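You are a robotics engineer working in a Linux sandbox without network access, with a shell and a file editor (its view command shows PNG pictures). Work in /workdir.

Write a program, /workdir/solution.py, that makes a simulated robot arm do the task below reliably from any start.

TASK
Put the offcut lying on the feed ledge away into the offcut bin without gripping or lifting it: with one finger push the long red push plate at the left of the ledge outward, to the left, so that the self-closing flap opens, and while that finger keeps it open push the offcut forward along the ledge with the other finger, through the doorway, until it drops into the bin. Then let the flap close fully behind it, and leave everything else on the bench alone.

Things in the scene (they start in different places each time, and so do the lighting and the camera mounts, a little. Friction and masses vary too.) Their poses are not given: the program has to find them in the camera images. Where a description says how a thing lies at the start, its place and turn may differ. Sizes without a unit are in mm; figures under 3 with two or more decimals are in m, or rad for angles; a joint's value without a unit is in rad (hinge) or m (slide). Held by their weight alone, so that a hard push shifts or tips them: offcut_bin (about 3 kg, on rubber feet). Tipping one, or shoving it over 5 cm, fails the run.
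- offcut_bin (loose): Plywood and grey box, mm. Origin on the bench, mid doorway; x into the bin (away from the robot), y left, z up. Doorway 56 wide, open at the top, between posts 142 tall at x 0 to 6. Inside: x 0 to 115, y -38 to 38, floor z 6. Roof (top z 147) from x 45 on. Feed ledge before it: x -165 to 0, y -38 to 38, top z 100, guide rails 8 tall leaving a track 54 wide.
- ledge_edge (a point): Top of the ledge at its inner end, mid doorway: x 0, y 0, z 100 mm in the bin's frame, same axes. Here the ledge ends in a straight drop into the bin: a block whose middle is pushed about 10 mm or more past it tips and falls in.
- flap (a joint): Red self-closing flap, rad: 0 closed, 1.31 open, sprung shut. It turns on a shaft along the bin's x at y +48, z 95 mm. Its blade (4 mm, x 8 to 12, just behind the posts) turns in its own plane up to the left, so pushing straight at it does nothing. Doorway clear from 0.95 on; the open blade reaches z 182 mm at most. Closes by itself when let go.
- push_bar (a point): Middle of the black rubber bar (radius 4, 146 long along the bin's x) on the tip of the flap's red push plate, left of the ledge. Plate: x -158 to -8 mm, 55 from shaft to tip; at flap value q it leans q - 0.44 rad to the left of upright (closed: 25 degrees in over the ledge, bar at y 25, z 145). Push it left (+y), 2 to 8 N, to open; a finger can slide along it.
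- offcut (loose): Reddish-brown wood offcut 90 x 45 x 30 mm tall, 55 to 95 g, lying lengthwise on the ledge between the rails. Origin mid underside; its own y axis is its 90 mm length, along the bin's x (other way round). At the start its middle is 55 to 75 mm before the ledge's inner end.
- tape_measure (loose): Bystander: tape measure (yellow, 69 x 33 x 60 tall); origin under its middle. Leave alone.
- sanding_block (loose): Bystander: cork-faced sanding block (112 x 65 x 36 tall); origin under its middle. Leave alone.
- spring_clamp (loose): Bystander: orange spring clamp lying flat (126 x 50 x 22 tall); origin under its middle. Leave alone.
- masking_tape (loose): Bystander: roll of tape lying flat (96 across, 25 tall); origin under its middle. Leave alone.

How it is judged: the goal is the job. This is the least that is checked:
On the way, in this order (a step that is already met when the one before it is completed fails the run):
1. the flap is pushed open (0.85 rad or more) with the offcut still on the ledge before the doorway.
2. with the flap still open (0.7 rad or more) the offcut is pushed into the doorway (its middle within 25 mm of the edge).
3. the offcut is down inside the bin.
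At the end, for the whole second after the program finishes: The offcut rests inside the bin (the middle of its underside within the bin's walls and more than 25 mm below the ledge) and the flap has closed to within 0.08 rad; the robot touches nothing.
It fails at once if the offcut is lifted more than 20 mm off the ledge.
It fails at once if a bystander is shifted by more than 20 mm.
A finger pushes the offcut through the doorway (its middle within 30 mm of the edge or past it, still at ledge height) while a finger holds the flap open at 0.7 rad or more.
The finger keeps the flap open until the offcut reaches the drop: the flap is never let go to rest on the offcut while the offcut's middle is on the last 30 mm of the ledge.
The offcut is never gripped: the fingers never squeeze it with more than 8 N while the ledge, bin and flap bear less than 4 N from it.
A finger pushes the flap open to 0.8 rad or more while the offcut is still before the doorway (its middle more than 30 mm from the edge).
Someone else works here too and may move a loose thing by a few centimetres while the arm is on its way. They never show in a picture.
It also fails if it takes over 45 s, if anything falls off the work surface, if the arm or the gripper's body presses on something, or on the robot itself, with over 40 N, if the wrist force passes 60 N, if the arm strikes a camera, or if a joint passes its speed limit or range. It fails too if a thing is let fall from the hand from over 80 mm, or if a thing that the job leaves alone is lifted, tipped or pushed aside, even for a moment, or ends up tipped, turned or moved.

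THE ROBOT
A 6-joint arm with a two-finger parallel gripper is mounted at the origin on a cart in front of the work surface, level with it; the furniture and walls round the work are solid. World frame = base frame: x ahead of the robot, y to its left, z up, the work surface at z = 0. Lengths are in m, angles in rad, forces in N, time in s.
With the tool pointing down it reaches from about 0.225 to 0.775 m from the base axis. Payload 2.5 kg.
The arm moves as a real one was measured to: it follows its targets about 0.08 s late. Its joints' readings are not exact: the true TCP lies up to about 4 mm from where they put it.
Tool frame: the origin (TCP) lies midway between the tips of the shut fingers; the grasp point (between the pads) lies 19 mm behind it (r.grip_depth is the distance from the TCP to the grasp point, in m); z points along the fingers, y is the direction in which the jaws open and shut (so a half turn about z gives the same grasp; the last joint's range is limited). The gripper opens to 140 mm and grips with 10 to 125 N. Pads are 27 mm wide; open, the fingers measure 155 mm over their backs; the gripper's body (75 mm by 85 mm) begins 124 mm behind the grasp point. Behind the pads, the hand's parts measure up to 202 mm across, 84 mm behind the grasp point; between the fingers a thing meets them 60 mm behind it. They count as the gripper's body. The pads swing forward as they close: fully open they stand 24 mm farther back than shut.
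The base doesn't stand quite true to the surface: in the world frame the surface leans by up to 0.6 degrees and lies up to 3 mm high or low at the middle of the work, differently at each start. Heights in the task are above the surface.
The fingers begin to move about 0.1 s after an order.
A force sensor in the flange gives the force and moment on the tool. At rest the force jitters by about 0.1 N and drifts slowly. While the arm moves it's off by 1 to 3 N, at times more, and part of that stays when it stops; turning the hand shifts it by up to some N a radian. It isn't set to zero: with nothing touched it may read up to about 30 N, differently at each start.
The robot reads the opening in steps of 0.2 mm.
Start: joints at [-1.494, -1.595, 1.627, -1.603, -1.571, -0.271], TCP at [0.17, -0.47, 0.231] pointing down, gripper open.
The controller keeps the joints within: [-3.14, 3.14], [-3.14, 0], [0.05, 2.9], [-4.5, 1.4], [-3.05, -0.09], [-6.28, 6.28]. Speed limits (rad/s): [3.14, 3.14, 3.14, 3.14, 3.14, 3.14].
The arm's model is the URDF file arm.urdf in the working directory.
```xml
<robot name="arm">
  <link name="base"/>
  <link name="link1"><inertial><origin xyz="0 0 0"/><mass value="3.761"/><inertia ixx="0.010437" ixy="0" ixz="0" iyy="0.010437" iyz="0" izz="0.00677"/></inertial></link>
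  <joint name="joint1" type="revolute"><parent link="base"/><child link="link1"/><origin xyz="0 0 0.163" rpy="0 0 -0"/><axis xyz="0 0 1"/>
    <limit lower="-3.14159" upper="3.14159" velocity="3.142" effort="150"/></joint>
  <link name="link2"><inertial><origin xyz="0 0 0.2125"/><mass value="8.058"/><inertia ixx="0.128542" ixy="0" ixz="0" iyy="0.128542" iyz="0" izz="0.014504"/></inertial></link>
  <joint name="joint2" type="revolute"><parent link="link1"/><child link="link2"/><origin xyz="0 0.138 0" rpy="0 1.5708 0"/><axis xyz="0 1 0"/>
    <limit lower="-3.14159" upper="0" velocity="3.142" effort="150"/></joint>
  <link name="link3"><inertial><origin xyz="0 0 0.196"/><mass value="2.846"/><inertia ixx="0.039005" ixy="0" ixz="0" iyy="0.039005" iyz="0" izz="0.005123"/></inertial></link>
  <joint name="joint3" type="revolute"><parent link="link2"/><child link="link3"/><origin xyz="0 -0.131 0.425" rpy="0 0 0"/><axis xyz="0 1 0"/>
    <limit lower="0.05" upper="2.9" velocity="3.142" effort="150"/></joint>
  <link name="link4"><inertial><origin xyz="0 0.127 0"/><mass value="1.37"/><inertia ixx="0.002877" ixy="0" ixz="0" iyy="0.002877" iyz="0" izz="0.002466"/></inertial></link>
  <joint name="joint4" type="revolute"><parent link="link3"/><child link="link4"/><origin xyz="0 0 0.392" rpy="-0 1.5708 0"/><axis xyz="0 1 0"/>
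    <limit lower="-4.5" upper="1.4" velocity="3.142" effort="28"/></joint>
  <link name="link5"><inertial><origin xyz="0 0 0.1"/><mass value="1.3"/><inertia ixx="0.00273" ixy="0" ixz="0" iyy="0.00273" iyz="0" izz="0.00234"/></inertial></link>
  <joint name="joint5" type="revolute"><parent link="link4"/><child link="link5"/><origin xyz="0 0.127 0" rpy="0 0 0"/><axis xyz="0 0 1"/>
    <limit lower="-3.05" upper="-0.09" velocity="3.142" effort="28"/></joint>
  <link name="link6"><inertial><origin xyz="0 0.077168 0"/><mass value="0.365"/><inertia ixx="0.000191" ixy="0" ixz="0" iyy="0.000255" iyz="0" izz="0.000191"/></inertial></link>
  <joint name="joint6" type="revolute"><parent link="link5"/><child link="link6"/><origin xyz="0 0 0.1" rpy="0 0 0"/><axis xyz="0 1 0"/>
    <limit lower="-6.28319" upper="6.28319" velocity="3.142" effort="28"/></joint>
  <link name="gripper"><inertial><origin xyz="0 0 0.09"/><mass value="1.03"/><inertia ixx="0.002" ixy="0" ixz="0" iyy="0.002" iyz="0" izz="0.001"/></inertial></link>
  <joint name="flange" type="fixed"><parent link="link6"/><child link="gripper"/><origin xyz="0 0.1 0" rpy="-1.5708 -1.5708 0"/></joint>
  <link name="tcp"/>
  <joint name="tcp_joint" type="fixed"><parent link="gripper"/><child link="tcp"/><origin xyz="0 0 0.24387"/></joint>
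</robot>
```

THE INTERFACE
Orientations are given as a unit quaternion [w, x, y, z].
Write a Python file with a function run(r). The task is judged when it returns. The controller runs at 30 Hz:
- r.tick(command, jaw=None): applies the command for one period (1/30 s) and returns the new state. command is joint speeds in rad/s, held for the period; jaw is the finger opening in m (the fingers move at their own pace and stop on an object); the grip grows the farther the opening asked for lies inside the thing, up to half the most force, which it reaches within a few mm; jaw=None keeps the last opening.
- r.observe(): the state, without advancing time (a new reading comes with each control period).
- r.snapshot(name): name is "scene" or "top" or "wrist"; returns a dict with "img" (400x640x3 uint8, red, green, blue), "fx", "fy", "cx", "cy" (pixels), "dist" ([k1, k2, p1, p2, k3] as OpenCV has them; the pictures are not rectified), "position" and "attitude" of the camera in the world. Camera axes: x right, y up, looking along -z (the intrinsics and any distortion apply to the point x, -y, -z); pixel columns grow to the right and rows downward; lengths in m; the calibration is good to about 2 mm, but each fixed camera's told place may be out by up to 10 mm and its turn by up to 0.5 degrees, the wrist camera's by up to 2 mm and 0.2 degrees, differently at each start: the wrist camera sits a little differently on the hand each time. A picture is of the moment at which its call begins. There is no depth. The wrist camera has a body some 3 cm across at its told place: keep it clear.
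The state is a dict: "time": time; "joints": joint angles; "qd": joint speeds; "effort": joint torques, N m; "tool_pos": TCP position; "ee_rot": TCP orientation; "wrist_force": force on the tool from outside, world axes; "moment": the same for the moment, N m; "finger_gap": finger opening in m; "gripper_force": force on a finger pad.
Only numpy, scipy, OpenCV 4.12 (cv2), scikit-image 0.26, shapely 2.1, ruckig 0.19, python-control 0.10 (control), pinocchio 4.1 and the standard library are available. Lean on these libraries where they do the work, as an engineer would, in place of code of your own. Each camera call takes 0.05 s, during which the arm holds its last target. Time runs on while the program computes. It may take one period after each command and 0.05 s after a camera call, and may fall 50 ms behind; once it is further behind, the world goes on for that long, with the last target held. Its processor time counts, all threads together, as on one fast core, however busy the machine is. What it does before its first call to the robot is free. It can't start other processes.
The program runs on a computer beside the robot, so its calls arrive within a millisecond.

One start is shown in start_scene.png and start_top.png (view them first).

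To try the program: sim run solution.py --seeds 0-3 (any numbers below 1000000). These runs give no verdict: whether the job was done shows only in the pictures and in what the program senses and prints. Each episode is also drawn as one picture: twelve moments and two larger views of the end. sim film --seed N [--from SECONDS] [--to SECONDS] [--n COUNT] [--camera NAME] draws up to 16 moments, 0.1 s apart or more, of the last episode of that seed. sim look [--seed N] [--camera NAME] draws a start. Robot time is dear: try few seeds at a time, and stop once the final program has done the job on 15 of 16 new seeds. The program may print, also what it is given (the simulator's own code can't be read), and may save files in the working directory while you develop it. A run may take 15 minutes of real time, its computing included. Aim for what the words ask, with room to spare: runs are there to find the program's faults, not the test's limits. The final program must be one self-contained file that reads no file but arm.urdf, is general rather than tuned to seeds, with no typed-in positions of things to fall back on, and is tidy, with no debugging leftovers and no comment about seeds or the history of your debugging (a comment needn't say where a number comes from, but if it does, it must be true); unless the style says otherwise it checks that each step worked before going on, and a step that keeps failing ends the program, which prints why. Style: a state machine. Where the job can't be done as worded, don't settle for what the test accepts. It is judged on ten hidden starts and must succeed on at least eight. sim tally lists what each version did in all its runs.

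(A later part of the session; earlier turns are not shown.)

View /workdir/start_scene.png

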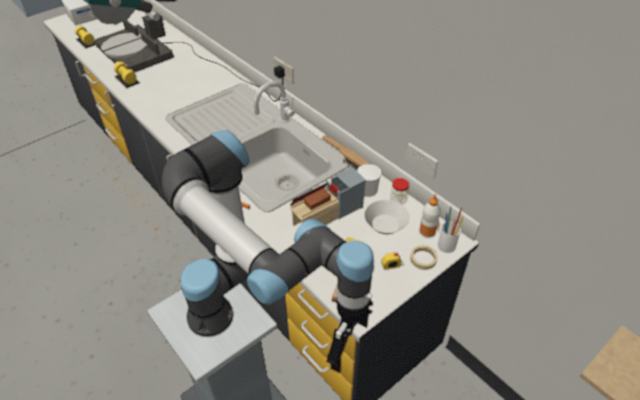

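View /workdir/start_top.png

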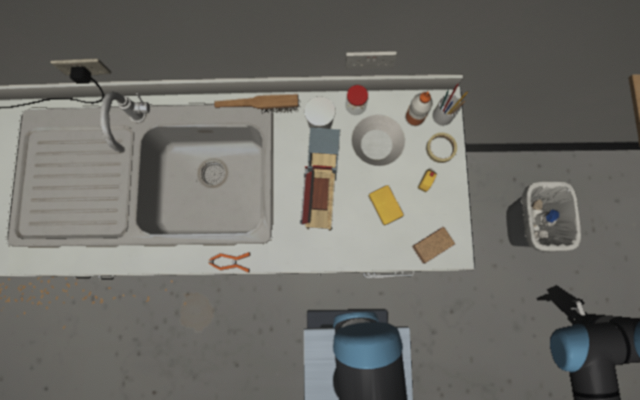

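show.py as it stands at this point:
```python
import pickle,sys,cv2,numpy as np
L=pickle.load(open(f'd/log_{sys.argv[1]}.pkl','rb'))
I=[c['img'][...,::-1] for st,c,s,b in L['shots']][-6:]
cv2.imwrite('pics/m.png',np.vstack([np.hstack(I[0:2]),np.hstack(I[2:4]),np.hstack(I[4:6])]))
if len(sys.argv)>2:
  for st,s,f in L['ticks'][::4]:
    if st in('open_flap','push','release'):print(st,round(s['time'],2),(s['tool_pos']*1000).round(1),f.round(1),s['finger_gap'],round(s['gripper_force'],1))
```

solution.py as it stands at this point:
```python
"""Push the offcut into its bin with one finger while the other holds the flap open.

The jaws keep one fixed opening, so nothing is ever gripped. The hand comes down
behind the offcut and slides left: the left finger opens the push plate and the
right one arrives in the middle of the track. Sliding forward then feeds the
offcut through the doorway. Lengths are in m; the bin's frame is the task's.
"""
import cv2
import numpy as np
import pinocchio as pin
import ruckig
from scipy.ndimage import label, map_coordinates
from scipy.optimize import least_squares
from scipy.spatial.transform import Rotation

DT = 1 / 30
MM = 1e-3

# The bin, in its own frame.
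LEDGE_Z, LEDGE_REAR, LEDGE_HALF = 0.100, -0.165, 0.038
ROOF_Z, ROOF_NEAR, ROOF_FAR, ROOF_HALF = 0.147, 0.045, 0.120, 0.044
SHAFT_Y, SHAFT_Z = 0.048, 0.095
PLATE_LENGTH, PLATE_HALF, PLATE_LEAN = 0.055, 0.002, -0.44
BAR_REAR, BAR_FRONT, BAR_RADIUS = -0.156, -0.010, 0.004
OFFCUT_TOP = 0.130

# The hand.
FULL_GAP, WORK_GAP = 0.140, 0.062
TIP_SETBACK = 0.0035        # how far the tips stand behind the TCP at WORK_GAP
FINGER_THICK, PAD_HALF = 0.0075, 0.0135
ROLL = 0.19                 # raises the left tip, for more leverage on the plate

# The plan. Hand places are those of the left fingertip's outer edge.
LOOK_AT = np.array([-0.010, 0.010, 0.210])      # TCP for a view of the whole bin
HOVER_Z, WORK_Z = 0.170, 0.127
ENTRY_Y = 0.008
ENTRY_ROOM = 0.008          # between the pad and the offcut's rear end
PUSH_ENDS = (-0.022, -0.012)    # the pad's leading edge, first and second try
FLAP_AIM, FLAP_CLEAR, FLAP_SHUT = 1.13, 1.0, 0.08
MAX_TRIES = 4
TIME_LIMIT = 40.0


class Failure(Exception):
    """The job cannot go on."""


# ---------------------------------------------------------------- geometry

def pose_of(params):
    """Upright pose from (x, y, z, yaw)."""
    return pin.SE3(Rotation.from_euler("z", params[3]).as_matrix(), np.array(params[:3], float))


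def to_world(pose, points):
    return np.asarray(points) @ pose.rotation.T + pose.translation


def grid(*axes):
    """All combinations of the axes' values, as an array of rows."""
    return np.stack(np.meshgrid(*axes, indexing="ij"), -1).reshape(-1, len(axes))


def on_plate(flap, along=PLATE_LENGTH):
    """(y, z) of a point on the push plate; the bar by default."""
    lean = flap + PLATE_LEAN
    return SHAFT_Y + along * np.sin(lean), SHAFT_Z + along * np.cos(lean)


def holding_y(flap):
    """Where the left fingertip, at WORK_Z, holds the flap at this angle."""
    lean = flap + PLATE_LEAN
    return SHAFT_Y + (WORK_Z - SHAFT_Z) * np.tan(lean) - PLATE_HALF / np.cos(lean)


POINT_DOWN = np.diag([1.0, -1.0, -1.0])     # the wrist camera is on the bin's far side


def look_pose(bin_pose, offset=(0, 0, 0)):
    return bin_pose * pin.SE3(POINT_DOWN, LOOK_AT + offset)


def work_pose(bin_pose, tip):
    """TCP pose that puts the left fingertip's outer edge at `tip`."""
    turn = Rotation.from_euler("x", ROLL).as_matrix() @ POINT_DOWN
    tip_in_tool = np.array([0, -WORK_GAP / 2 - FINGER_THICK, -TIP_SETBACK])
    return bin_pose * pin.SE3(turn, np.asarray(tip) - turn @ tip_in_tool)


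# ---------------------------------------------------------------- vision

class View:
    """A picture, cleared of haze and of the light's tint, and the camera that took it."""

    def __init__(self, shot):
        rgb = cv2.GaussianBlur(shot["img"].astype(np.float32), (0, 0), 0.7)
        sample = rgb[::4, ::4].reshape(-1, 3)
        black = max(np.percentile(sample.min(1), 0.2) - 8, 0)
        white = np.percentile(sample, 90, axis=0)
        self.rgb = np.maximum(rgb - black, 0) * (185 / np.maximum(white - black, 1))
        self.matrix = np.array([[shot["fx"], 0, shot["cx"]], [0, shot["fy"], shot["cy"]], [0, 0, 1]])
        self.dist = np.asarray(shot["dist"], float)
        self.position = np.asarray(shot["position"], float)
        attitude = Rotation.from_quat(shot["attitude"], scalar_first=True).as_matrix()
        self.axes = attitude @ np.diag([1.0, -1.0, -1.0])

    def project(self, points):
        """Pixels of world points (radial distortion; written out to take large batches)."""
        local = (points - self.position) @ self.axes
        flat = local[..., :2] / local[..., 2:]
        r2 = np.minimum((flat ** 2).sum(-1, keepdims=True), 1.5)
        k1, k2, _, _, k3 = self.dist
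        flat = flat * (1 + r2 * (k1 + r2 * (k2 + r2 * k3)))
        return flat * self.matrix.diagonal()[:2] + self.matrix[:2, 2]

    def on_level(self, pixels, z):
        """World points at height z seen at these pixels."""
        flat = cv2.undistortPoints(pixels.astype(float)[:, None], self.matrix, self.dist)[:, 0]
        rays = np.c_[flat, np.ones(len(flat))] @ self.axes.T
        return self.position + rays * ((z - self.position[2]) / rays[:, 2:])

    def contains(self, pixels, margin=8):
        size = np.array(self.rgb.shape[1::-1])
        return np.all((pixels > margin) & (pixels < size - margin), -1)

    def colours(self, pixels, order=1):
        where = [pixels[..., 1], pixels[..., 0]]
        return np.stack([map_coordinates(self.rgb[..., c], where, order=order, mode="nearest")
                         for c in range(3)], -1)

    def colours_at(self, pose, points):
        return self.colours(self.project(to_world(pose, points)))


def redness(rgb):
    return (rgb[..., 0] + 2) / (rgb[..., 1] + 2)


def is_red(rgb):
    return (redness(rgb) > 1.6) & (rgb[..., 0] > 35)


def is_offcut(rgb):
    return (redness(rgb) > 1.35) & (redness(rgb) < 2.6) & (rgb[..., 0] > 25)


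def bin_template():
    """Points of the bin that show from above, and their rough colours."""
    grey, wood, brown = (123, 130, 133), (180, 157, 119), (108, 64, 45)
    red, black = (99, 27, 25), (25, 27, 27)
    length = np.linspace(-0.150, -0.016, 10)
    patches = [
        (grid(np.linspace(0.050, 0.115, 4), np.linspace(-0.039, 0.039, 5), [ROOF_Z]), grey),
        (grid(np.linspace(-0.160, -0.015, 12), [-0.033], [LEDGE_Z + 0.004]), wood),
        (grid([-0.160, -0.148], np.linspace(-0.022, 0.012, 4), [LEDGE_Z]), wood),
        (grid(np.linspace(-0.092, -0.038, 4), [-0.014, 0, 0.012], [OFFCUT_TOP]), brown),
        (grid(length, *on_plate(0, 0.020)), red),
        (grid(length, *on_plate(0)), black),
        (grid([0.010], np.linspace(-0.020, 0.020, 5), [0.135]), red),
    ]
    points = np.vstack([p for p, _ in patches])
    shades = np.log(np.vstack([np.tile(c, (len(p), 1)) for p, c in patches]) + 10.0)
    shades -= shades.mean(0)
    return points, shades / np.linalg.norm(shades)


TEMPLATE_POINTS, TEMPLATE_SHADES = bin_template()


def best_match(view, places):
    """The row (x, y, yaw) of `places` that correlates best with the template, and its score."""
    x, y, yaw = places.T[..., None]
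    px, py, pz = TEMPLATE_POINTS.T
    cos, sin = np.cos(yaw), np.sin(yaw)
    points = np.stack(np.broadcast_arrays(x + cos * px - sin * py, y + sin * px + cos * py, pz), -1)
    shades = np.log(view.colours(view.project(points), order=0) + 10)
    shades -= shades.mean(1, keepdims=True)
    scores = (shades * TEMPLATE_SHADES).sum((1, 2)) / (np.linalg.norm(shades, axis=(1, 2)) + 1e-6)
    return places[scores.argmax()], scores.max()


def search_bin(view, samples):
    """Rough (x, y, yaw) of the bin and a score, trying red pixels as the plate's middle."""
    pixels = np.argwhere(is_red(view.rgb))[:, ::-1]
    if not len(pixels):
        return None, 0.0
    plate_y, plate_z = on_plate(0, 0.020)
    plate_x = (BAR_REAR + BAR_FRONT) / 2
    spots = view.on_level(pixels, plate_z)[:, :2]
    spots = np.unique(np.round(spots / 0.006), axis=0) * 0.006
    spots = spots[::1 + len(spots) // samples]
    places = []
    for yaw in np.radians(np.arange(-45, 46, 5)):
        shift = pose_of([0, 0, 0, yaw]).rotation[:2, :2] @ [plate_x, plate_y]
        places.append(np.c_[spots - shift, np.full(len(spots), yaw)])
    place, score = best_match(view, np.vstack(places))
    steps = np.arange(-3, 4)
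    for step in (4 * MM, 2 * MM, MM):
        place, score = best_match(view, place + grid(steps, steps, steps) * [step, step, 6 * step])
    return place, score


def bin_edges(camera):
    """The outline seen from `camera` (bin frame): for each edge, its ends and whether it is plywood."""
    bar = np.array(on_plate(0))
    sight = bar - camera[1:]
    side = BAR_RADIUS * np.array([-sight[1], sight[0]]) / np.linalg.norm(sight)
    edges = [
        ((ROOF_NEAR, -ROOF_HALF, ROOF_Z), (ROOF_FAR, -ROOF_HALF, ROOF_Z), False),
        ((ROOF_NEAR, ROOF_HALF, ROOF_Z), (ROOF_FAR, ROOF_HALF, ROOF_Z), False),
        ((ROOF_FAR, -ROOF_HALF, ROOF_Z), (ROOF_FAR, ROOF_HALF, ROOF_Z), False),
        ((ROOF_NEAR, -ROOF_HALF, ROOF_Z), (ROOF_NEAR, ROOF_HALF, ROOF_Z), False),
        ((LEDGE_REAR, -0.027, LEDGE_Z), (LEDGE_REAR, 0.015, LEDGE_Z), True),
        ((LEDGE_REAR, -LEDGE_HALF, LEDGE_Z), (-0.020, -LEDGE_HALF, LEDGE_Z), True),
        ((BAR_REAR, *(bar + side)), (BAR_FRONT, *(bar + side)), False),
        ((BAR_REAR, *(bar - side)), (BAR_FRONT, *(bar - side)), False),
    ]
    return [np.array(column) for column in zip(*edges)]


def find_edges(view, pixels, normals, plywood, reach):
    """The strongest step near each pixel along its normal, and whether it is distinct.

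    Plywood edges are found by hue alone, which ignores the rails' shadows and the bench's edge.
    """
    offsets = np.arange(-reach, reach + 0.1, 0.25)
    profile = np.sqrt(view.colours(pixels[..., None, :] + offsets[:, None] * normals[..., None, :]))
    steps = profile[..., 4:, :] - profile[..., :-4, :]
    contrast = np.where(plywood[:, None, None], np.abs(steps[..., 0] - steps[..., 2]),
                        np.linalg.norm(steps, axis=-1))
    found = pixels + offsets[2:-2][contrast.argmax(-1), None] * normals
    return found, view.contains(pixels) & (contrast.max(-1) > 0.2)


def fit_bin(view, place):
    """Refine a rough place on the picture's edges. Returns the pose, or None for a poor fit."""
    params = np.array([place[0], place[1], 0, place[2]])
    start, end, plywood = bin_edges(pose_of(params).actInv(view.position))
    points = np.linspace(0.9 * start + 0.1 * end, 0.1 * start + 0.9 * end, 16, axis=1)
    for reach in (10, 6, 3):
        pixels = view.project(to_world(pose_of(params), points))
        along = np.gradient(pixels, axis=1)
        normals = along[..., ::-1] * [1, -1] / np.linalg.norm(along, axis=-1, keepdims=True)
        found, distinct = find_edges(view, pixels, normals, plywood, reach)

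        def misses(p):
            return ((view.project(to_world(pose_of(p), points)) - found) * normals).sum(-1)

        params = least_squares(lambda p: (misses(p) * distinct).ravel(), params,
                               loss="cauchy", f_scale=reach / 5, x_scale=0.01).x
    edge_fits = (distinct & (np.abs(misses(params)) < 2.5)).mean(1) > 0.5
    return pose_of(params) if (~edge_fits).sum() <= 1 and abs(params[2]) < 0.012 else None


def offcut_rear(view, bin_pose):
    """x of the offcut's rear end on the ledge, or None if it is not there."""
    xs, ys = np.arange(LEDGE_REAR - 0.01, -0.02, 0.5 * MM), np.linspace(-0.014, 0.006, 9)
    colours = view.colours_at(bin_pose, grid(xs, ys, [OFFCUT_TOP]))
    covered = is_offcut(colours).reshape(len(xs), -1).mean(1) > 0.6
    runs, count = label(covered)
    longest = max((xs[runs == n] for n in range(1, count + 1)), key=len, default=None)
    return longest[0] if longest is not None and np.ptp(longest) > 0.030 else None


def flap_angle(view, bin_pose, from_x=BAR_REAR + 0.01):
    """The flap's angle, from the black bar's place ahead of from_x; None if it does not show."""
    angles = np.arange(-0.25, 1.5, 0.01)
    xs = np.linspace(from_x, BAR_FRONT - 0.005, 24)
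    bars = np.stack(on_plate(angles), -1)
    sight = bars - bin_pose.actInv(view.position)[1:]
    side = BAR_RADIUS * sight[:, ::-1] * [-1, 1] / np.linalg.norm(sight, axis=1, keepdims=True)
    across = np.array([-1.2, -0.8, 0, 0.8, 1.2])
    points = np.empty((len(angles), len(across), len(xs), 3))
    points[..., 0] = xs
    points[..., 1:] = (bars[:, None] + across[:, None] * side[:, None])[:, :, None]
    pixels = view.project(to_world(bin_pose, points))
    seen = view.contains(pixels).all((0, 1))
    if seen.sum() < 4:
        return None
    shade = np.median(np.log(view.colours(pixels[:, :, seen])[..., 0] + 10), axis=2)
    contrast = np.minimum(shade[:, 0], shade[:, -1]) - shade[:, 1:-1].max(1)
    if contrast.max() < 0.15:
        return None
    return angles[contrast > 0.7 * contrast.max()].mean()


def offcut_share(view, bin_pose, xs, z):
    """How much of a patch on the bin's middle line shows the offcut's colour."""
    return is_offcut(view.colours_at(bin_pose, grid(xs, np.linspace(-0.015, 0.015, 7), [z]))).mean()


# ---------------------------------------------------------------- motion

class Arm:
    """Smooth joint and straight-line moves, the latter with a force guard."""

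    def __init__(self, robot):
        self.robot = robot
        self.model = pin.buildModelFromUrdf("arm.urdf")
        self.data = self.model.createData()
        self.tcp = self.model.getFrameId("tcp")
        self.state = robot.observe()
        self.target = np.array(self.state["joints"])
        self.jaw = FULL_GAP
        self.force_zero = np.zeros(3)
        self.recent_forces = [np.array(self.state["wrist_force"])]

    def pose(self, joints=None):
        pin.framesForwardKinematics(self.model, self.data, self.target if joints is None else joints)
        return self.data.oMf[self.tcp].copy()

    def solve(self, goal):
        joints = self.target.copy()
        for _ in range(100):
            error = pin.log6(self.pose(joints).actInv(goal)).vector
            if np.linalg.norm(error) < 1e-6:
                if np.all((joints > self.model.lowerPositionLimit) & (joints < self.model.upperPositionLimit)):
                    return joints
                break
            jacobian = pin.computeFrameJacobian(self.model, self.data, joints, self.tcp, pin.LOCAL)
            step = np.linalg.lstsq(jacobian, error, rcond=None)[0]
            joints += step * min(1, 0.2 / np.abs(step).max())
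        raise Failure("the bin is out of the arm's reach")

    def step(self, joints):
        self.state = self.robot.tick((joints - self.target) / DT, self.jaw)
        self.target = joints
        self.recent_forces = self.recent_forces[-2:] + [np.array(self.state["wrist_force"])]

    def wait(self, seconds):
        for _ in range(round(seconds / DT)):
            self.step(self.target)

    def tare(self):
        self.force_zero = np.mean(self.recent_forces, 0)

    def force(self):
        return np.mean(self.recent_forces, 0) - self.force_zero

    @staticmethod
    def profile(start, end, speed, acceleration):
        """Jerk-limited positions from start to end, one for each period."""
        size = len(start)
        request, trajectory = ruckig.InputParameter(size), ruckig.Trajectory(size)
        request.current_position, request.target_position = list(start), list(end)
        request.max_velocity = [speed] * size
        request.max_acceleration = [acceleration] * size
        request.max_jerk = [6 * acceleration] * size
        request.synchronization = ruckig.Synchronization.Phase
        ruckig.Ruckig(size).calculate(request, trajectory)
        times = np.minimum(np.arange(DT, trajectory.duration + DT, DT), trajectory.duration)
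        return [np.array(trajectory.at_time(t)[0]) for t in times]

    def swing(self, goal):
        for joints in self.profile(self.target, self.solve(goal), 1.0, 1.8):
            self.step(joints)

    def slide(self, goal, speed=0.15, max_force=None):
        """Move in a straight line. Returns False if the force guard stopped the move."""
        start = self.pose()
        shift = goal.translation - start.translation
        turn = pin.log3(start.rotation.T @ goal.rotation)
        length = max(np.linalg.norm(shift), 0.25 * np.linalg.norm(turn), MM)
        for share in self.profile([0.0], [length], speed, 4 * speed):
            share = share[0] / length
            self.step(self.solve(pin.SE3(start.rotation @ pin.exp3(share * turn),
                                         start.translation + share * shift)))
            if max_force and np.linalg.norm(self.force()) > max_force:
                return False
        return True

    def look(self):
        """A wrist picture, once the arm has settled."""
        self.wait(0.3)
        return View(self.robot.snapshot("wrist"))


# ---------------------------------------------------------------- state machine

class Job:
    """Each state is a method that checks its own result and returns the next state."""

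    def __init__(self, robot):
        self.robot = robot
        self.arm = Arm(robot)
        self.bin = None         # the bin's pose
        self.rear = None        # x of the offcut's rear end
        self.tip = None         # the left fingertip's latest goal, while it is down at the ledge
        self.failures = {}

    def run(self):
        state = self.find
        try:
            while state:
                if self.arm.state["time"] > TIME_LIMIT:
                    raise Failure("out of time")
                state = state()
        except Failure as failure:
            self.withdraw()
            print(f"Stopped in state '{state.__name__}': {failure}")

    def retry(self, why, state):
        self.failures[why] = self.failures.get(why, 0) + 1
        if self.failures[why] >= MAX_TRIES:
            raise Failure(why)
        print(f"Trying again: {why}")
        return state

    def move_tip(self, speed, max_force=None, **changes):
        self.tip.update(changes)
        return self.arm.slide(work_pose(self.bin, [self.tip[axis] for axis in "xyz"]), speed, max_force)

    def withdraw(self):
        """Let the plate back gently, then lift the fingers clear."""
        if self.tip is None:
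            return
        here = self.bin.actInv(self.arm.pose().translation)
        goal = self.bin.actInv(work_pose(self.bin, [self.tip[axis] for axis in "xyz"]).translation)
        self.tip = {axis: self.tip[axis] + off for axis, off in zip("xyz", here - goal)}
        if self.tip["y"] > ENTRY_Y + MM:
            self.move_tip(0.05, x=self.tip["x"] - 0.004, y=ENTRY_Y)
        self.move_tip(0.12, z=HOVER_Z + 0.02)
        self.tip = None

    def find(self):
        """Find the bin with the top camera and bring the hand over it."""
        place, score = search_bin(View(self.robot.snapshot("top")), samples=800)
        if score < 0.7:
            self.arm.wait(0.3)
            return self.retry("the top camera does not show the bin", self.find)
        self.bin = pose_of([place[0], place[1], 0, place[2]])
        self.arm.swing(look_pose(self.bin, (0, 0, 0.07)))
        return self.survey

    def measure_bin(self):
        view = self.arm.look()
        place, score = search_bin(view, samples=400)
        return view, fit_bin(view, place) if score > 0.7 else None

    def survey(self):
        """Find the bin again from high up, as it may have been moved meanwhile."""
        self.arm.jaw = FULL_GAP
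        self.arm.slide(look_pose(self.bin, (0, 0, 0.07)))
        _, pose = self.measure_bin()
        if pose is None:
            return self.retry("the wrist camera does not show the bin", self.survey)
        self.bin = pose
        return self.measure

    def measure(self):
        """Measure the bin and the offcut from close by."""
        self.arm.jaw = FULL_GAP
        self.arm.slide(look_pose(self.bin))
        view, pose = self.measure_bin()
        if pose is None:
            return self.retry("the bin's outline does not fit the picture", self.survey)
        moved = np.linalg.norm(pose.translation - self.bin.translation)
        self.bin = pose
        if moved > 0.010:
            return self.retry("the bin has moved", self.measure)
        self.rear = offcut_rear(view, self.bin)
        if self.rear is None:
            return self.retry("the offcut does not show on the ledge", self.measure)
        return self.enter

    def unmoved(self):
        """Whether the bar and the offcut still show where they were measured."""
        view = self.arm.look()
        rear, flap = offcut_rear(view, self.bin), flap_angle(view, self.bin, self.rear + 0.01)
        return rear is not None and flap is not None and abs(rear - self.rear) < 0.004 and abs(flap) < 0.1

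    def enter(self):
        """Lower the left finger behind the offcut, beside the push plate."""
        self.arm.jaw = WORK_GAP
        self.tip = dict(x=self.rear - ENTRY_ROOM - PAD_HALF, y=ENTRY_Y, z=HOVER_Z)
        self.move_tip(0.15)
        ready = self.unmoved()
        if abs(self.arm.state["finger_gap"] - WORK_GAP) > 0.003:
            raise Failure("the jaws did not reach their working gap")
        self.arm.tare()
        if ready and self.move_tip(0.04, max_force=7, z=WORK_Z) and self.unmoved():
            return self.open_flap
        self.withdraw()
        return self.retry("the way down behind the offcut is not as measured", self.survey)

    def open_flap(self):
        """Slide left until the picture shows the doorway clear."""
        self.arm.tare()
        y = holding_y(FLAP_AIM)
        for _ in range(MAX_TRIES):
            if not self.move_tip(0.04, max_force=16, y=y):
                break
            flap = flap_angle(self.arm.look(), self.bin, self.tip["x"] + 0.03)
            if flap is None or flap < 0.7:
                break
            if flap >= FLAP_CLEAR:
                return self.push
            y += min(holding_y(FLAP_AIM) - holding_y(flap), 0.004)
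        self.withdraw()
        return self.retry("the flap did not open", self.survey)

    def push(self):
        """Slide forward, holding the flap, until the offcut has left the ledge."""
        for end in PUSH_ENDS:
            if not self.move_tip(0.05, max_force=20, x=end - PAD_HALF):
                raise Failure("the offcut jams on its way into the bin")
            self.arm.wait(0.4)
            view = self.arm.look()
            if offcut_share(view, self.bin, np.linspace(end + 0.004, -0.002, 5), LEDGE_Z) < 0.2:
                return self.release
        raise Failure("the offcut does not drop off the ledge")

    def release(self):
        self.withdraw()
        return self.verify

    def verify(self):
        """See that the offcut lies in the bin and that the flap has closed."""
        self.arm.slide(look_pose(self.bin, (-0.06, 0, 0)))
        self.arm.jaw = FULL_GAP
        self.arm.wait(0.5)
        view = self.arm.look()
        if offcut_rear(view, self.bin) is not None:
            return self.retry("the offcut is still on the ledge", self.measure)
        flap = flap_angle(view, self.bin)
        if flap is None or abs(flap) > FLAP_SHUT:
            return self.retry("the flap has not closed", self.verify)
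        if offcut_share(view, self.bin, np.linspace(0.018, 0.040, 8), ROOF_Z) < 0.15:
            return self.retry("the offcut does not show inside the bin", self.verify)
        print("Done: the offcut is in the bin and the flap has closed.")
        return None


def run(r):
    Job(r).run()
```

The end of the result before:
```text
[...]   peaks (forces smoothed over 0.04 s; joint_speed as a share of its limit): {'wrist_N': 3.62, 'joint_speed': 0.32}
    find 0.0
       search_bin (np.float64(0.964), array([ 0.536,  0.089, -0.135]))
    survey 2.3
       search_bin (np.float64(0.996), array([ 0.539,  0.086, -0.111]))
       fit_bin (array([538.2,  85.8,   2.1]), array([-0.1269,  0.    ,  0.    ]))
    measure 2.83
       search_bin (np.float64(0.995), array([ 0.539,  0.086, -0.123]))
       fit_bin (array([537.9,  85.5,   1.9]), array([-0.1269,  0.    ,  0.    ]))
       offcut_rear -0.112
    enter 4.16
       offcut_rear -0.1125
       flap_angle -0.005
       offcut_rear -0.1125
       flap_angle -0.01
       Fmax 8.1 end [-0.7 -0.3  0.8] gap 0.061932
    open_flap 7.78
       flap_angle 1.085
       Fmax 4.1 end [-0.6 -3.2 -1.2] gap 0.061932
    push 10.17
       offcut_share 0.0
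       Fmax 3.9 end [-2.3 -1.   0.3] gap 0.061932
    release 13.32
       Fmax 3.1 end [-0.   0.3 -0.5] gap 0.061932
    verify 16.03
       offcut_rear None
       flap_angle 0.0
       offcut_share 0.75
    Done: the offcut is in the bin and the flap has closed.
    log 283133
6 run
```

```bash
cd /workdir; python - <<'E'
s=open('solution.py').read()
s=s.replace("max_force=7,","ENTER_FORCE,").replace("max_force=16,","OPEN_FORCE,").replace("max_force=20,","PUSH_FORCE,")
s=s.replace("MAX_TRIES = 4","ENTER_FORCE, OPEN_FORCE, PUSH_FORCE = 7.0, 11.0, 15.0     # N at which a move is stopped\nMAX_TRIES = 4")
s=s.replace("look_pose(self.bin, (0, 0, 0.07))","look_pose(self.bin, SURVEY_OFFSET)").replace("look_pose(self.bin, (-0.06, 0, 0))","look_pose(self.bin, VERIFY_OFFSET)")
s=s.replace("HOVER_Z, WORK_Z =","SURVEY_OFFSET = (0, 0, 0.070)                   # from there to a wider view\nVERIFY_OFFSET = (-0.060, 0, 0)                  # from there to a view in under the roof\nHOVER_Z, WORK_Z =")
s=s.replace("def fit_bin(view, place):","def fit_bin(view, place):").replace('''    def release(self):
''','''    def release(self):
        """Let the flap close and leave the ledge."""
''').replace('''    def measure_bin(self):
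''','''    def measure_bin(self):
        """A wrist picture and the bin's pose in it (None if it is not found).""" 
'''.replace('""" \n','"""\n'))
s=s.replace("# The plan. Hand places are those of the left fingertip's outer edge.","# The plan, in the bin's frame. HOVER_Z, WORK_Z and ENTRY_Y place the left fingertip's outer edge.")
open('solution.py','w').write(s)
E
cat solution.py hook.py > dev.py; cat >> dev.py <<'E'
_m=Job.measure; _sh=[(0.0,-0.025,0),(0.02,0.0,0)]
def _mm(self):
    v=_m(self)
    if v.__name__=='enter' and _sh: self.bin=self.bin*pin.SE3(np.eye(3),np.array(_sh.pop())); print('INJECT')
    return v
Job.measure=_mm
E
sim run dev.py --seeds 13 | grep -v search_bin
```

```text
seed 13: ran (30.41 s, 0.38 s of it while the program computed)
  peaks (forces smoothed over 0.04 s; joint_speed as a share of its limit): {'wrist_N': 3.9, 'joint_speed': 0.32}
  printed:
    find 0.0
    survey 2.35
       fit_bin (array([590.7,  97.9,   1.5]), array([-0.0928,  0.    ,  0.    ]))
    measure 2.88
       fit_bin (array([590.4,  97.7,   1. ]), array([-0.0936,  0.    ,  0.    ]))
       offcut_rear -0.118
    INJECT
    enter 4.19
       offcut_rear -0.138
       flap_angle 0.0
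    Trying again: the way down behind the offcut is not as measured
       Fmax 11.3 end [-0.2 -0.2 -0.5] gap 0.061932
    survey 6.55
       fit_bin (array([590.9,  97.8,   1.8]), array([-0.0938,  0.    ,  0.    ]))
    measure 8.42
       fit_bin (array([590.2,  97.8,   0.6]), array([-0.0937,  0.    ,  0.    ]))
       offcut_rear -0.1185
    INJECT
    enter 9.72
       offcut_rear None
       flap_angle 0.41
    Trying again: the way down behind the offcut is not as measured
       Fmax 1.8 end [-0.1  0.   0.2] gap 0.061932
    survey 12.27
       fit_bin (array([590.9,  97.8,   1.2]), array([-0.0945,  0.    ,  0.    ]))
    measure 14.13
       fit_bin (array([590.4,  97.8,   1. ]), array([-0.0937,  0.    ,  0.    ]))
       offcut_rear -0.118
    enter 15.42
       offcut_rear -0.1185
       flap_angle 0.0
       offcut_rear -0.1185
       flap_angle -0.005
       Fmax 1.8 end [-0.8 -0.1  0.2] gap 0.061932
    open_flap 19.07
       flap_angle 1.09
       Fmax 4.4 end [-0.5 -3.3 -0.6] gap 0.061932
    push 21.46
       offcut_share 0.0
       Fmax 4.1 end [-2.2 -1.8  0.5] gap 0.061932
    release 24.71
       Fmax 3.0 end [ 0.1  0.  -0.5] gap 0.061932
    verify 27.43
       offcut_rear None
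       flap_angle 0.0
       offcut_share 0.75
    Done: the offcut is in the bin and the flap has closed.
    log 322319
seed 13 drawn, picture: /workdir/pics/film_16_13.png
1 run
```

```bash
cd /workdir; sim run solution.py --seeds 100-107 | grep -v printed: ; sim run solution.py --seeds 108-115 | grep -v printed:
```

```text
seed 100: ran (18.48 s, 0.08 s of it while the program computed)
  peaks (forces smoothed over 0.04 s; joint_speed as a share of its limit): {'wrist_N': 3.74, 'joint_speed': 0.32}
    Done: the offcut is in the bin and the flap has closed.
seed 101: ran (19.23 s, 0.27 s of it while the program computed)
  peaks (forces smoothed over 0.04 s; joint_speed as a share of its limit): {'wrist_N': 3.91, 'joint_speed': 0.32}
    Done: the offcut is in the bin and the flap has closed.
seed 102: ran (19.02 s, 0.28 s of it while the program computed)
  peaks (forces smoothed over 0.04 s; joint_speed as a share of its limit): {'wrist_N': 3.93, 'joint_speed': 0.32}
    Done: the offcut is in the bin and the flap has closed.
seed 103: ran (18.76 s, 0.19 s of it while the program computed)
  peaks (forces smoothed over 0.04 s; joint_speed as a share of its limit): {'wrist_N': 3.43, 'joint_speed': 0.32}
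    Done: the offcut is in the bin and the flap has closed.
seed 104: ran (18.91 s, 0.11 s of it while the program computed)
  peaks (forces smoothed over 0.04 s; joint_speed as a share of its limit): {'wrist_N': 3.58, 'joint_speed': 0.32}
    Done: the offcut is in the bin and the flap has closed.
seed 105: ran (19.27 s, 0.27 s of it while the program computed)
  peaks (forces smoothed over 0.04 s; joint_speed as a share of its limit): {'wrist_N': 3.42, 'joint_speed': 0.32}
    Done: the offcut is in the bin and the flap has closed.
seed 106: ran (18.53 s, 0.13 s of it while the program computed)
  peaks (forces smoothed over 0.04 s; joint_speed as a share of its limit): {'wrist_N': 3.28, 'joint_speed': 0.32}
    Done: the offcut is in the bin and the flap has closed.
seed 107: ran (18.81 s, 0.17 s of it while the program computed)
  peaks (forces smoothed over 0.04 s; joint_speed as a share of its limit): {'wrist_N': 3.95, 'joint_speed': 0.32}
    Done: the offcut is in the bin and the flap has closed.
seed 100 drawn, picture: /workdir/pics/film_24_100.png
seed 101 drawn, picture: /workdir/pics/film_24_101.png
seed 102 drawn, picture: /workdir/pics/film_24_102.png
seed 103 drawn, picture: /workdir/pics/film_24_103.png
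seed 104 drawn, picture: /workdir/pics/film_24_104.png
seed 105 drawn, picture: /workdir/pics/film_24_105.png
seed 106 drawn, picture: /workdir/pics/film_24_106.png
seed 107 drawn, picture: /workdir/pics/film_24_107.png
8 run
seed 108: ran (19.02 s, 0.16 s of it while the program computed)
  peaks (forces smoothed over 0.04 s; joint_speed as a share of its limit): {'wrist_N': 3.86, 'joint_speed': 0.32}
    Done: the offcut is in the bin and the flap has closed.
seed 109: ran (18.97 s, 0.28 s of it while the program computed)
  peaks (forces smoothed over 0.04 s; joint_speed as a share of its limit): {'wrist_N': 3.37, 'joint_speed': 0.32}
    Done: the offcut is in the bin and the flap has closed.
seed 110: ran (19.23 s, 0.33 s of it while the program computed)
  peaks (forces smoothed over 0.04 s; joint_speed as a share of its limit): {'wrist_N': 3.67, 'joint_speed': 0.32}
    Done: the offcut is in the bin and the flap has closed.
seed 111: ran (18.61 s, 0.14 s of it while the program computed)
  peaks (forces smoothed over 0.04 s; joint_speed as a share of its limit): {'wrist_N': 4.05, 'joint_speed': 0.32}
    Done: the offcut is in the bin and the flap has closed.
seed 112: ran (19.17 s, 0.23 s of it while the program computed)
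  peaks (forces smoothed over 0.04 s; joint_speed as a share of its limit): {'wrist_N': 3.26, 'joint_speed': 0.32}
    Done: the offcut is in the bin and the flap has closed.
seed 113: ran (19.05 s, 0.25 s of it while the program computed)
  peaks (forces smoothed over 0.04 s; joint_speed as a share of its limit): {'wrist_N': 3.37, 'joint_speed': 0.32}
    Done: the offcut is in the bin and the flap has closed.
seed 114: ran (19.09 s, 0.29 s of it while the program computed)
  peaks (forces smoothed over 0.04 s; joint_speed as a share of its limit): {'wrist_N': 3.48, 'joint_speed': 0.32}
    Done: the offcut is in the bin and the flap has closed.
seed 115: ran (19.19 s, 0.23 s of it while the program computed)
  peaks (forces smoothed over 0.04 s; joint_speed as a share of its limit): {'wrist_N': 3.57, 'joint_speed': 0.32}
    Done: the offcut is in the bin and the flap has closed.
seed 108 drawn, picture: /workdir/pics/film_32_108.png
seed 109 drawn, picture: /workdir/pics/film_32_109.png
seed 110 drawn, picture: /workdir/pics/film_32_110.png
seed 111 drawn, picture: /workdir/pics/film_32_111.png
seed 112 drawn, picture: /workdir/pics/film_32_112.png
seed 113 drawn, picture: /workdir/pics/film_32_113.png
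seed 114 drawn, picture: /workdir/pics/film_32_114.png
seed 115 drawn, picture: /workdir/pics/film_32_115.png
8 run
```

```bash
cd /workdir; python -c "
import cv2,glob,numpy as np
F=sorted(glob.glob('pics/film_24_*')+glob.glob('pics/film_32_*'))
T=[]
for f in F:
    i=cv2.imread(f);T.append(np.hstack([i[675:1050,200:400],cv2.resize(i[750:1000,820:1060],(300,375))]))
cv2.imwrite('pics/m.png',np.vstack([np.hstack(T[k:k+4]) for k in range(0,16,4)]))"; sim tally; sed -n '1,50p;/^class Job/,$p' solution.py
```

View /workdir/pics/m.png

```text
version 1, ex0.py: 1 runs, on seeds 0; peak wrist force 0 N, highest fall 0 mm, largest shift of a thing to be left alone 0 mm
version 2, ex1.py: 1 runs, on seeds 0; peak wrist force 1 N, highest fall 0 mm, largest shift of a thing to be left alone 0 mm
version 3, dev.py: 7 runs, on seeds 0-6; peak wrist force 4 N, highest fall 25 mm, largest shift of a thing to be left alone 0 mm
version 4, dev.py: 6 runs, on seeds 7-12; peak wrist force 4 N, highest fall 27 mm, largest shift of a thing to be left alone 0 mm
version 5, dev.py: 1 runs, on seeds 13; peak wrist force 4 N, highest fall 20 mm, largest shift of a thing to be left alone 0 mm
version 6, solution.py as it stands: 16 runs, on seeds 100-115; peak wrist force 4 N, highest fall 28 mm, largest shift of a thing to be left alone 0 mm
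"""Push the offcut into its bin with one finger while the other holds the flap open.

The jaws keep one fixed opening, so nothing is ever gripped. The hand comes down
behind the offcut and slides left: the left finger opens the push plate and the
right one arrives in the middle of the track. Sliding forward then feeds the
offcut through the doorway. Lengths are in m; the bin's frame is the task's.
"""
import cv2
import numpy as np
import pinocchio as pin
import ruckig
from scipy.ndimage import label, map_coordinates
from scipy.optimize import least_squares
from scipy.spatial.transform import Rotation

DT = 1 / 30
MM = 1e-3

# The bin, in its own frame.
LEDGE_Z, LEDGE_REAR, LEDGE_HALF = 0.100, -0.165, 0.038
ROOF_Z, ROOF_NEAR, ROOF_FAR, ROOF_HALF = 0.147, 0.045, 0.120, 0.044
SHAFT_Y, SHAFT_Z = 0.048, 0.095
PLATE_LENGTH, PLATE_HALF, PLATE_LEAN = 0.055, 0.002, -0.44
BAR_REAR, BAR_FRONT, BAR_RADIUS = -0.156, -0.010, 0.004
OFFCUT_TOP = 0.130

# The hand.
FULL_GAP, WORK_GAP = 0.140, 0.062
TIP_SETBACK = 0.0035        # how far the tips stand behind the TCP at WORK_GAP
FINGER_THICK, PAD_HALF = 0.0075, 0.0135
ROLL = 0.19                 # raises the left tip, for more leverage on the plate

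# The plan, in the bin's frame. HOVER_Z, WORK_Z and ENTRY_Y place the left fingertip's outer edge.
LOOK_AT = np.array([-0.010, 0.010, 0.210])      # TCP for a view of the whole bin
SURVEY_OFFSET = (0, 0, 0.070)                   # from there to a wider view
VERIFY_OFFSET = (-0.060, 0, 0)                  # from there to a view in under the roof
HOVER_Z, WORK_Z = 0.170, 0.127
ENTRY_Y = 0.008
ENTRY_ROOM = 0.008          # between the pad and the offcut's rear end
PUSH_ENDS = (-0.022, -0.012)    # the pad's leading edge, first and second try
FLAP_AIM, FLAP_CLEAR, FLAP_SHUT = 1.13, 1.0, 0.08
ENTER_FORCE, OPEN_FORCE, PUSH_FORCE = 7.0, 11.0, 15.0     # N at which a move is stopped
MAX_TRIES = 4
TIME_LIMIT = 40.0


class Failure(Exception):
    """The job cannot go on."""


class Job:
    """Each state is a method that checks its own result and returns the next state."""

    def __init__(self, robot):
        self.robot = robot
        self.arm = Arm(robot)
        self.bin = None         # the bin's pose
        self.rear = None        # x of the offcut's rear end
        self.tip = None         # the left fingertip's latest goal, while it is down at the ledge
        self.failures = {}

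    def run(self):
        state = self.find
        try:
            while state:
                if self.arm.state["time"] > TIME_LIMIT:
                    raise Failure("out of time")
                state = state()
        except Failure as failure:
            self.withdraw()
            print(f"Stopped in state '{state.__name__}': {failure}")

    def retry(self, why, state):
        self.failures[why] = self.failures.get(why, 0) + 1
        if self.failures[why] >= MAX_TRIES:
            raise Failure(why)
        print(f"Trying again: {why}")
        return state

    def move_tip(self, speed, max_force=None, **changes):
        self.tip.update(changes)
        return self.arm.slide(work_pose(self.bin, [self.tip[axis] for axis in "xyz"]), speed, max_force)

    def withdraw(self):
        """Let the plate back gently, then lift the fingers clear."""
        if self.tip is None:
            return
        here = self.bin.actInv(self.arm.pose().translation)
        goal = self.bin.actInv(work_pose(self.bin, [self.tip[axis] for axis in "xyz"]).translation)
        self.tip = {axis: self.tip[axis] + off for axis, off in zip("xyz", here - goal)}
        if self.tip["y"] > ENTRY_Y + MM:
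            self.move_tip(0.05, x=self.tip["x"] - 0.004, y=ENTRY_Y)
        self.move_tip(0.12, z=HOVER_Z + 0.02)
        self.tip = None

    def find(self):
        """Find the bin with the top camera and bring the hand over it."""
        place, score = search_bin(View(self.robot.snapshot("top")), samples=800)
        if score < 0.7:
            self.arm.wait(0.3)
            return self.retry("the top camera does not show the bin", self.find)
        self.bin = pose_of([place[0], place[1], 0, place[2]])
        self.arm.swing(look_pose(self.bin, SURVEY_OFFSET))
        return self.survey

    def measure_bin(self):
        """A wrist picture and the bin's pose in it (None if it is not found)."""
        view = self.arm.look()
        place, score = search_bin(view, samples=400)
        return view, fit_bin(view, place) if score > 0.7 else None

    def survey(self):
        """Find the bin again from high up, as it may have been moved meanwhile."""
        self.arm.jaw = FULL_GAP
        self.arm.slide(look_pose(self.bin, SURVEY_OFFSET))
        _, pose = self.measure_bin()
        if pose is None:
            return self.retry("the wrist camera does not show the bin", self.survey)
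        self.bin = pose
        return self.measure

    def measure(self):
        """Measure the bin and the offcut from close by."""
        self.arm.jaw = FULL_GAP
        self.arm.slide(look_pose(self.bin))
        view, pose = self.measure_bin()
        if pose is None:
            return self.retry("the bin's outline does not fit the picture", self.survey)
        moved = np.linalg.norm(pose.translation - self.bin.translation)
        self.bin = pose
        if moved > 0.010:
            return self.retry("the bin has moved", self.measure)
        self.rear = offcut_rear(view, self.bin)
        if self.rear is None:
            return self.retry("the offcut does not show on the ledge", self.measure)
        return self.enter

    def unmoved(self):
        """Whether the bar and the offcut still show where they were measured."""
        view = self.arm.look()
        rear, flap = offcut_rear(view, self.bin), flap_angle(view, self.bin, self.rear + 0.01)
        return rear is not None and flap is not None and abs(rear - self.rear) < 0.004 and abs(flap) < 0.1

    def enter(self):
        """Lower the left finger behind the offcut, beside the push plate."""
        self.arm.jaw = WORK_GAP
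        self.tip = dict(x=self.rear - ENTRY_ROOM - PAD_HALF, y=ENTRY_Y, z=HOVER_Z)
        self.move_tip(0.15)
        ready = self.unmoved()
        if abs(self.arm.state["finger_gap"] - WORK_GAP) > 0.003:
            raise Failure("the jaws did not reach their working gap")
        self.arm.tare()
        if ready and self.move_tip(0.04, ENTER_FORCE, z=WORK_Z) and self.unmoved():
            return self.open_flap
        self.withdraw()
        return self.retry("the way down behind the offcut is not as measured", self.survey)

    def open_flap(self):
        """Slide left until the picture shows the doorway clear."""
        self.arm.tare()
        y = holding_y(FLAP_AIM)
        for _ in range(MAX_TRIES):
            if not self.move_tip(0.04, OPEN_FORCE, y=y):
                break
            flap = flap_angle(self.arm.look(), self.bin, self.tip["x"] + 0.03)
            if flap is None or flap < 0.7:
                break
            if flap >= FLAP_CLEAR:
                return self.push
            y += min(holding_y(FLAP_AIM) - holding_y(flap), 0.004)
        self.withdraw()
        return self.retry("the flap did not open", self.survey)

    def push(self):
        """Slide forward, holding the flap, until the offcut has left the ledge."""
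        for end in PUSH_ENDS:
            if not self.move_tip(0.05, PUSH_FORCE, x=end - PAD_HALF):
                raise Failure("the offcut jams on its way into the bin")
            self.arm.wait(0.4)
            view = self.arm.look()
            if offcut_share(view, self.bin, np.linspace(end + 0.004, -0.002, 5), LEDGE_Z) < 0.2:
                return self.release
        raise Failure("the offcut does not drop off the ledge")

    def release(self):
        """Let the flap close and leave the ledge."""
        self.withdraw()
        return self.verify

    def verify(self):
        """See that the offcut lies in the bin and that the flap has closed."""
        self.arm.slide(look_pose(self.bin, VERIFY_OFFSET))
        self.arm.jaw = FULL_GAP
        self.arm.wait(0.5)
        view = self.arm.look()
        if offcut_rear(view, self.bin) is not None:
            return self.retry("the offcut is still on the ledge", self.measure)
        flap = flap_angle(view, self.bin)
        if flap is None or abs(flap) > FLAP_SHUT:
            return self.retry("the flap has not closed", self.verify)
        if offcut_share(view, self.bin, np.linspace(0.018, 0.040, 8), ROOF_Z) < 0.15:
            return self.retry("the offcut does not show inside the bin", self.verify)
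        print("Done: the offcut is in the bin and the flap has closed.")
        return None


def run(r):
    Job(r).run()
```

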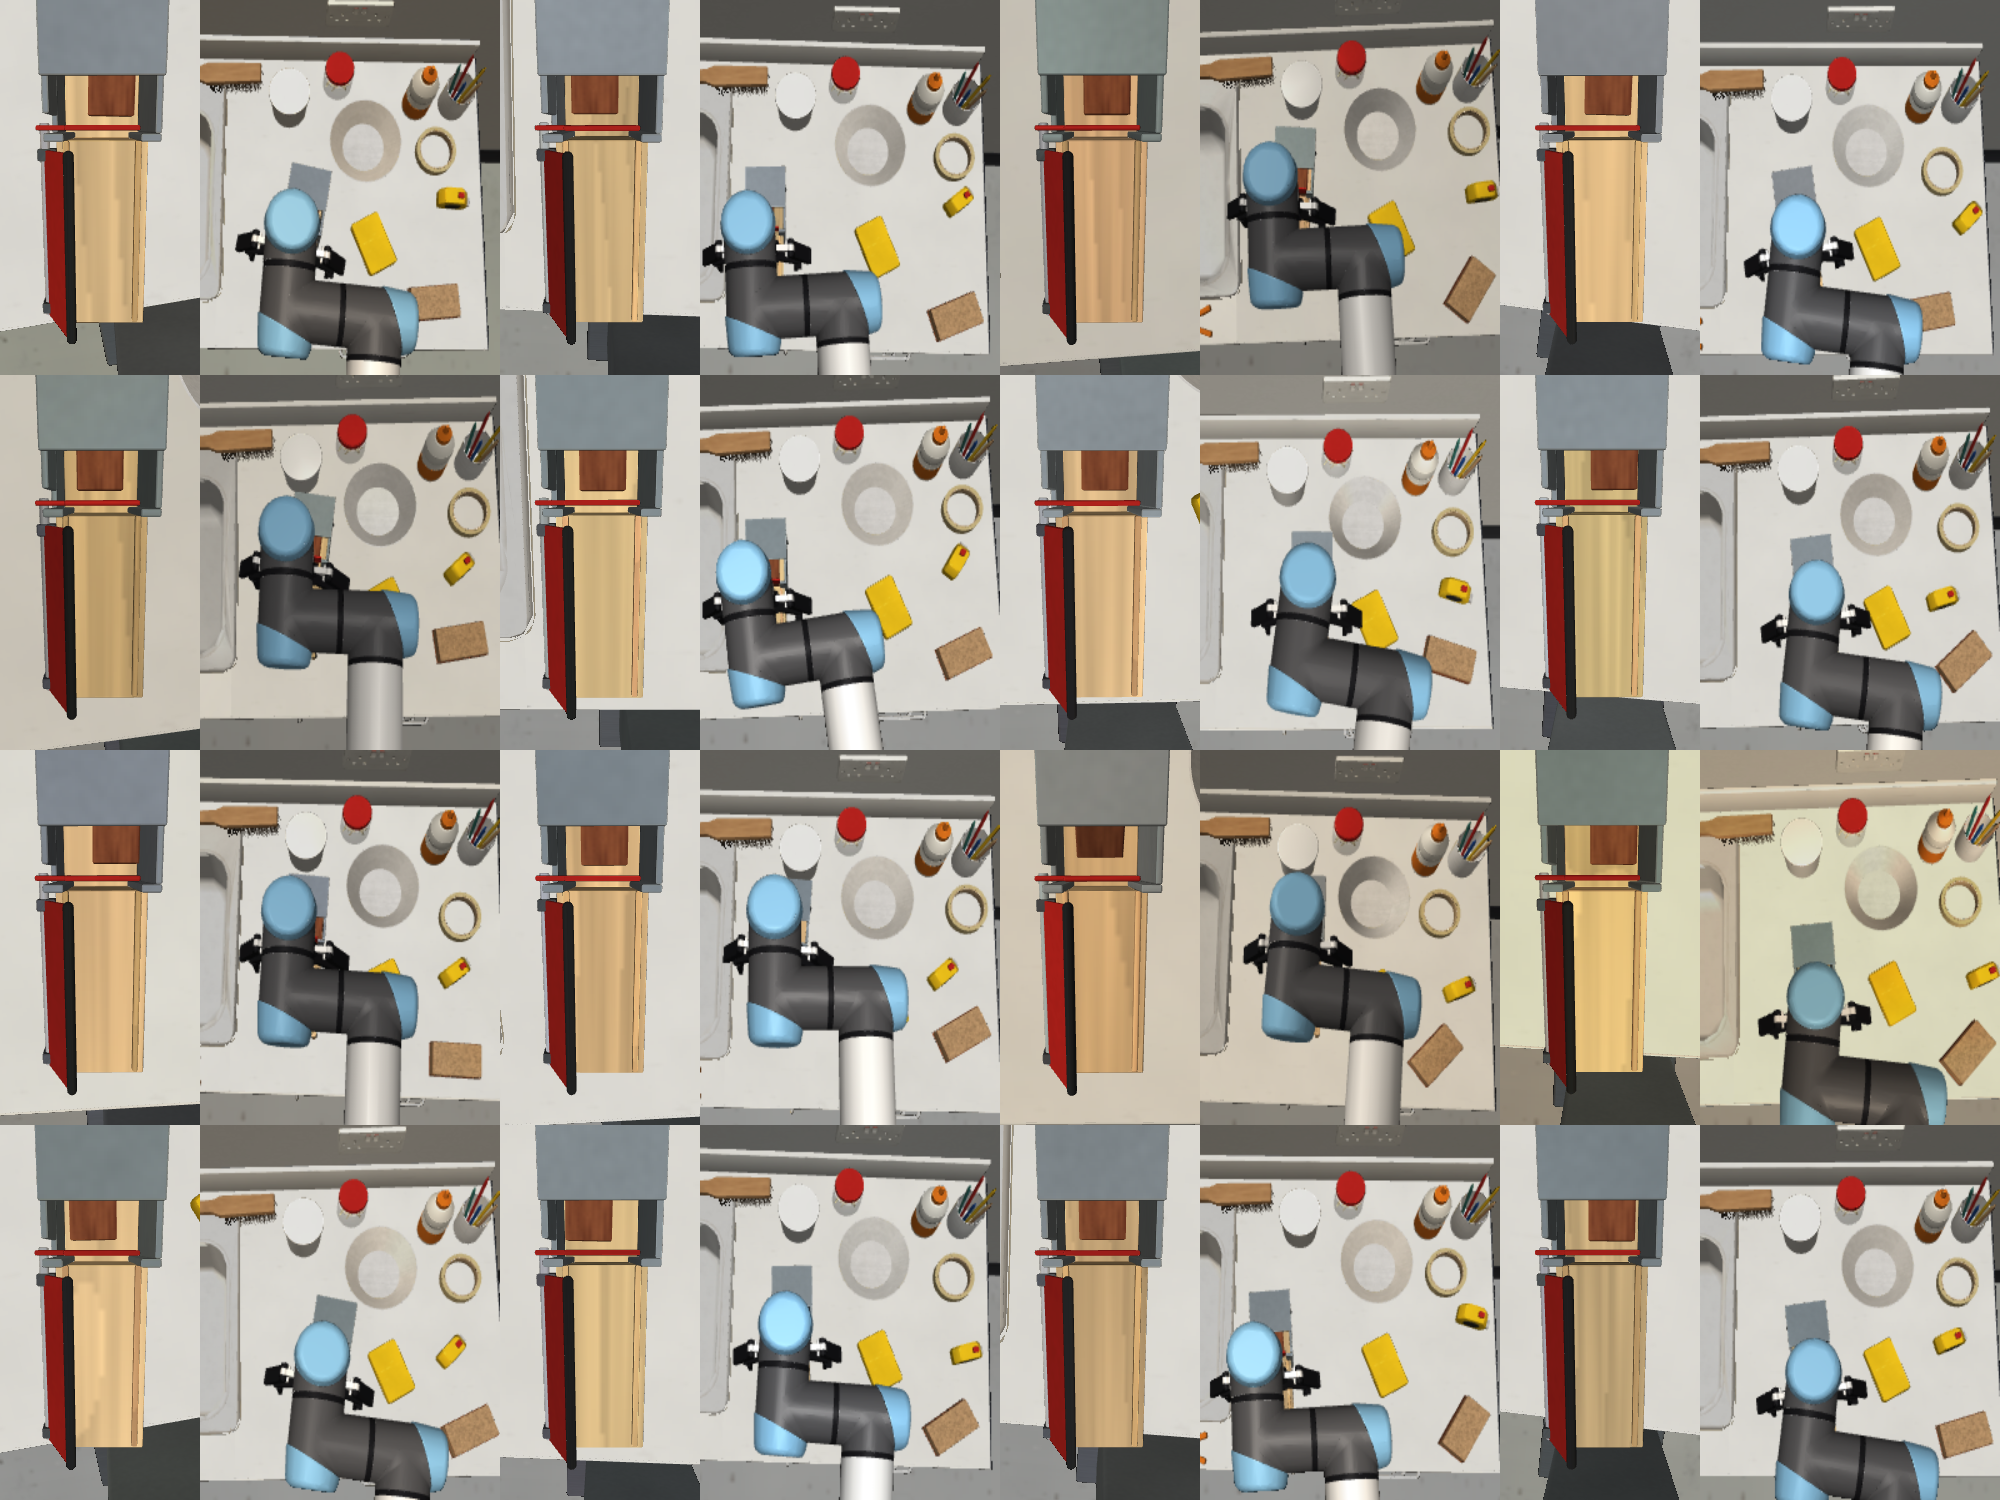

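```bash
cd /workdir; sim film --seed 110 --from 12.0 --to 17.5 --n 16 --camera wrist
```

View /workdir/pics/part_110_0.png

```text
picture: /workdir/pics/part_1_110.png
```

```text
The path /workdir/pics/part_110_0.png does not exist. Please provide a valid path.
```

View /workdir/pics/part_1_110.png

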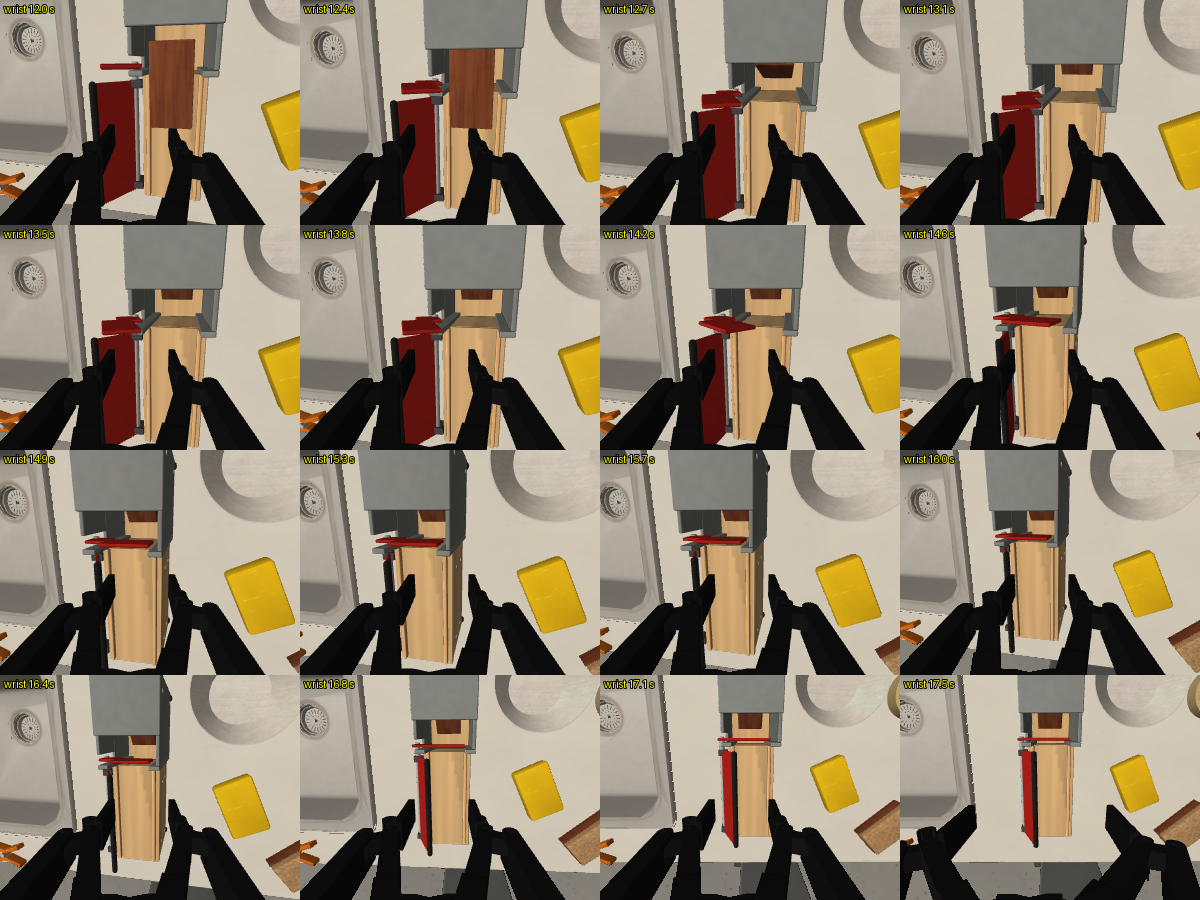

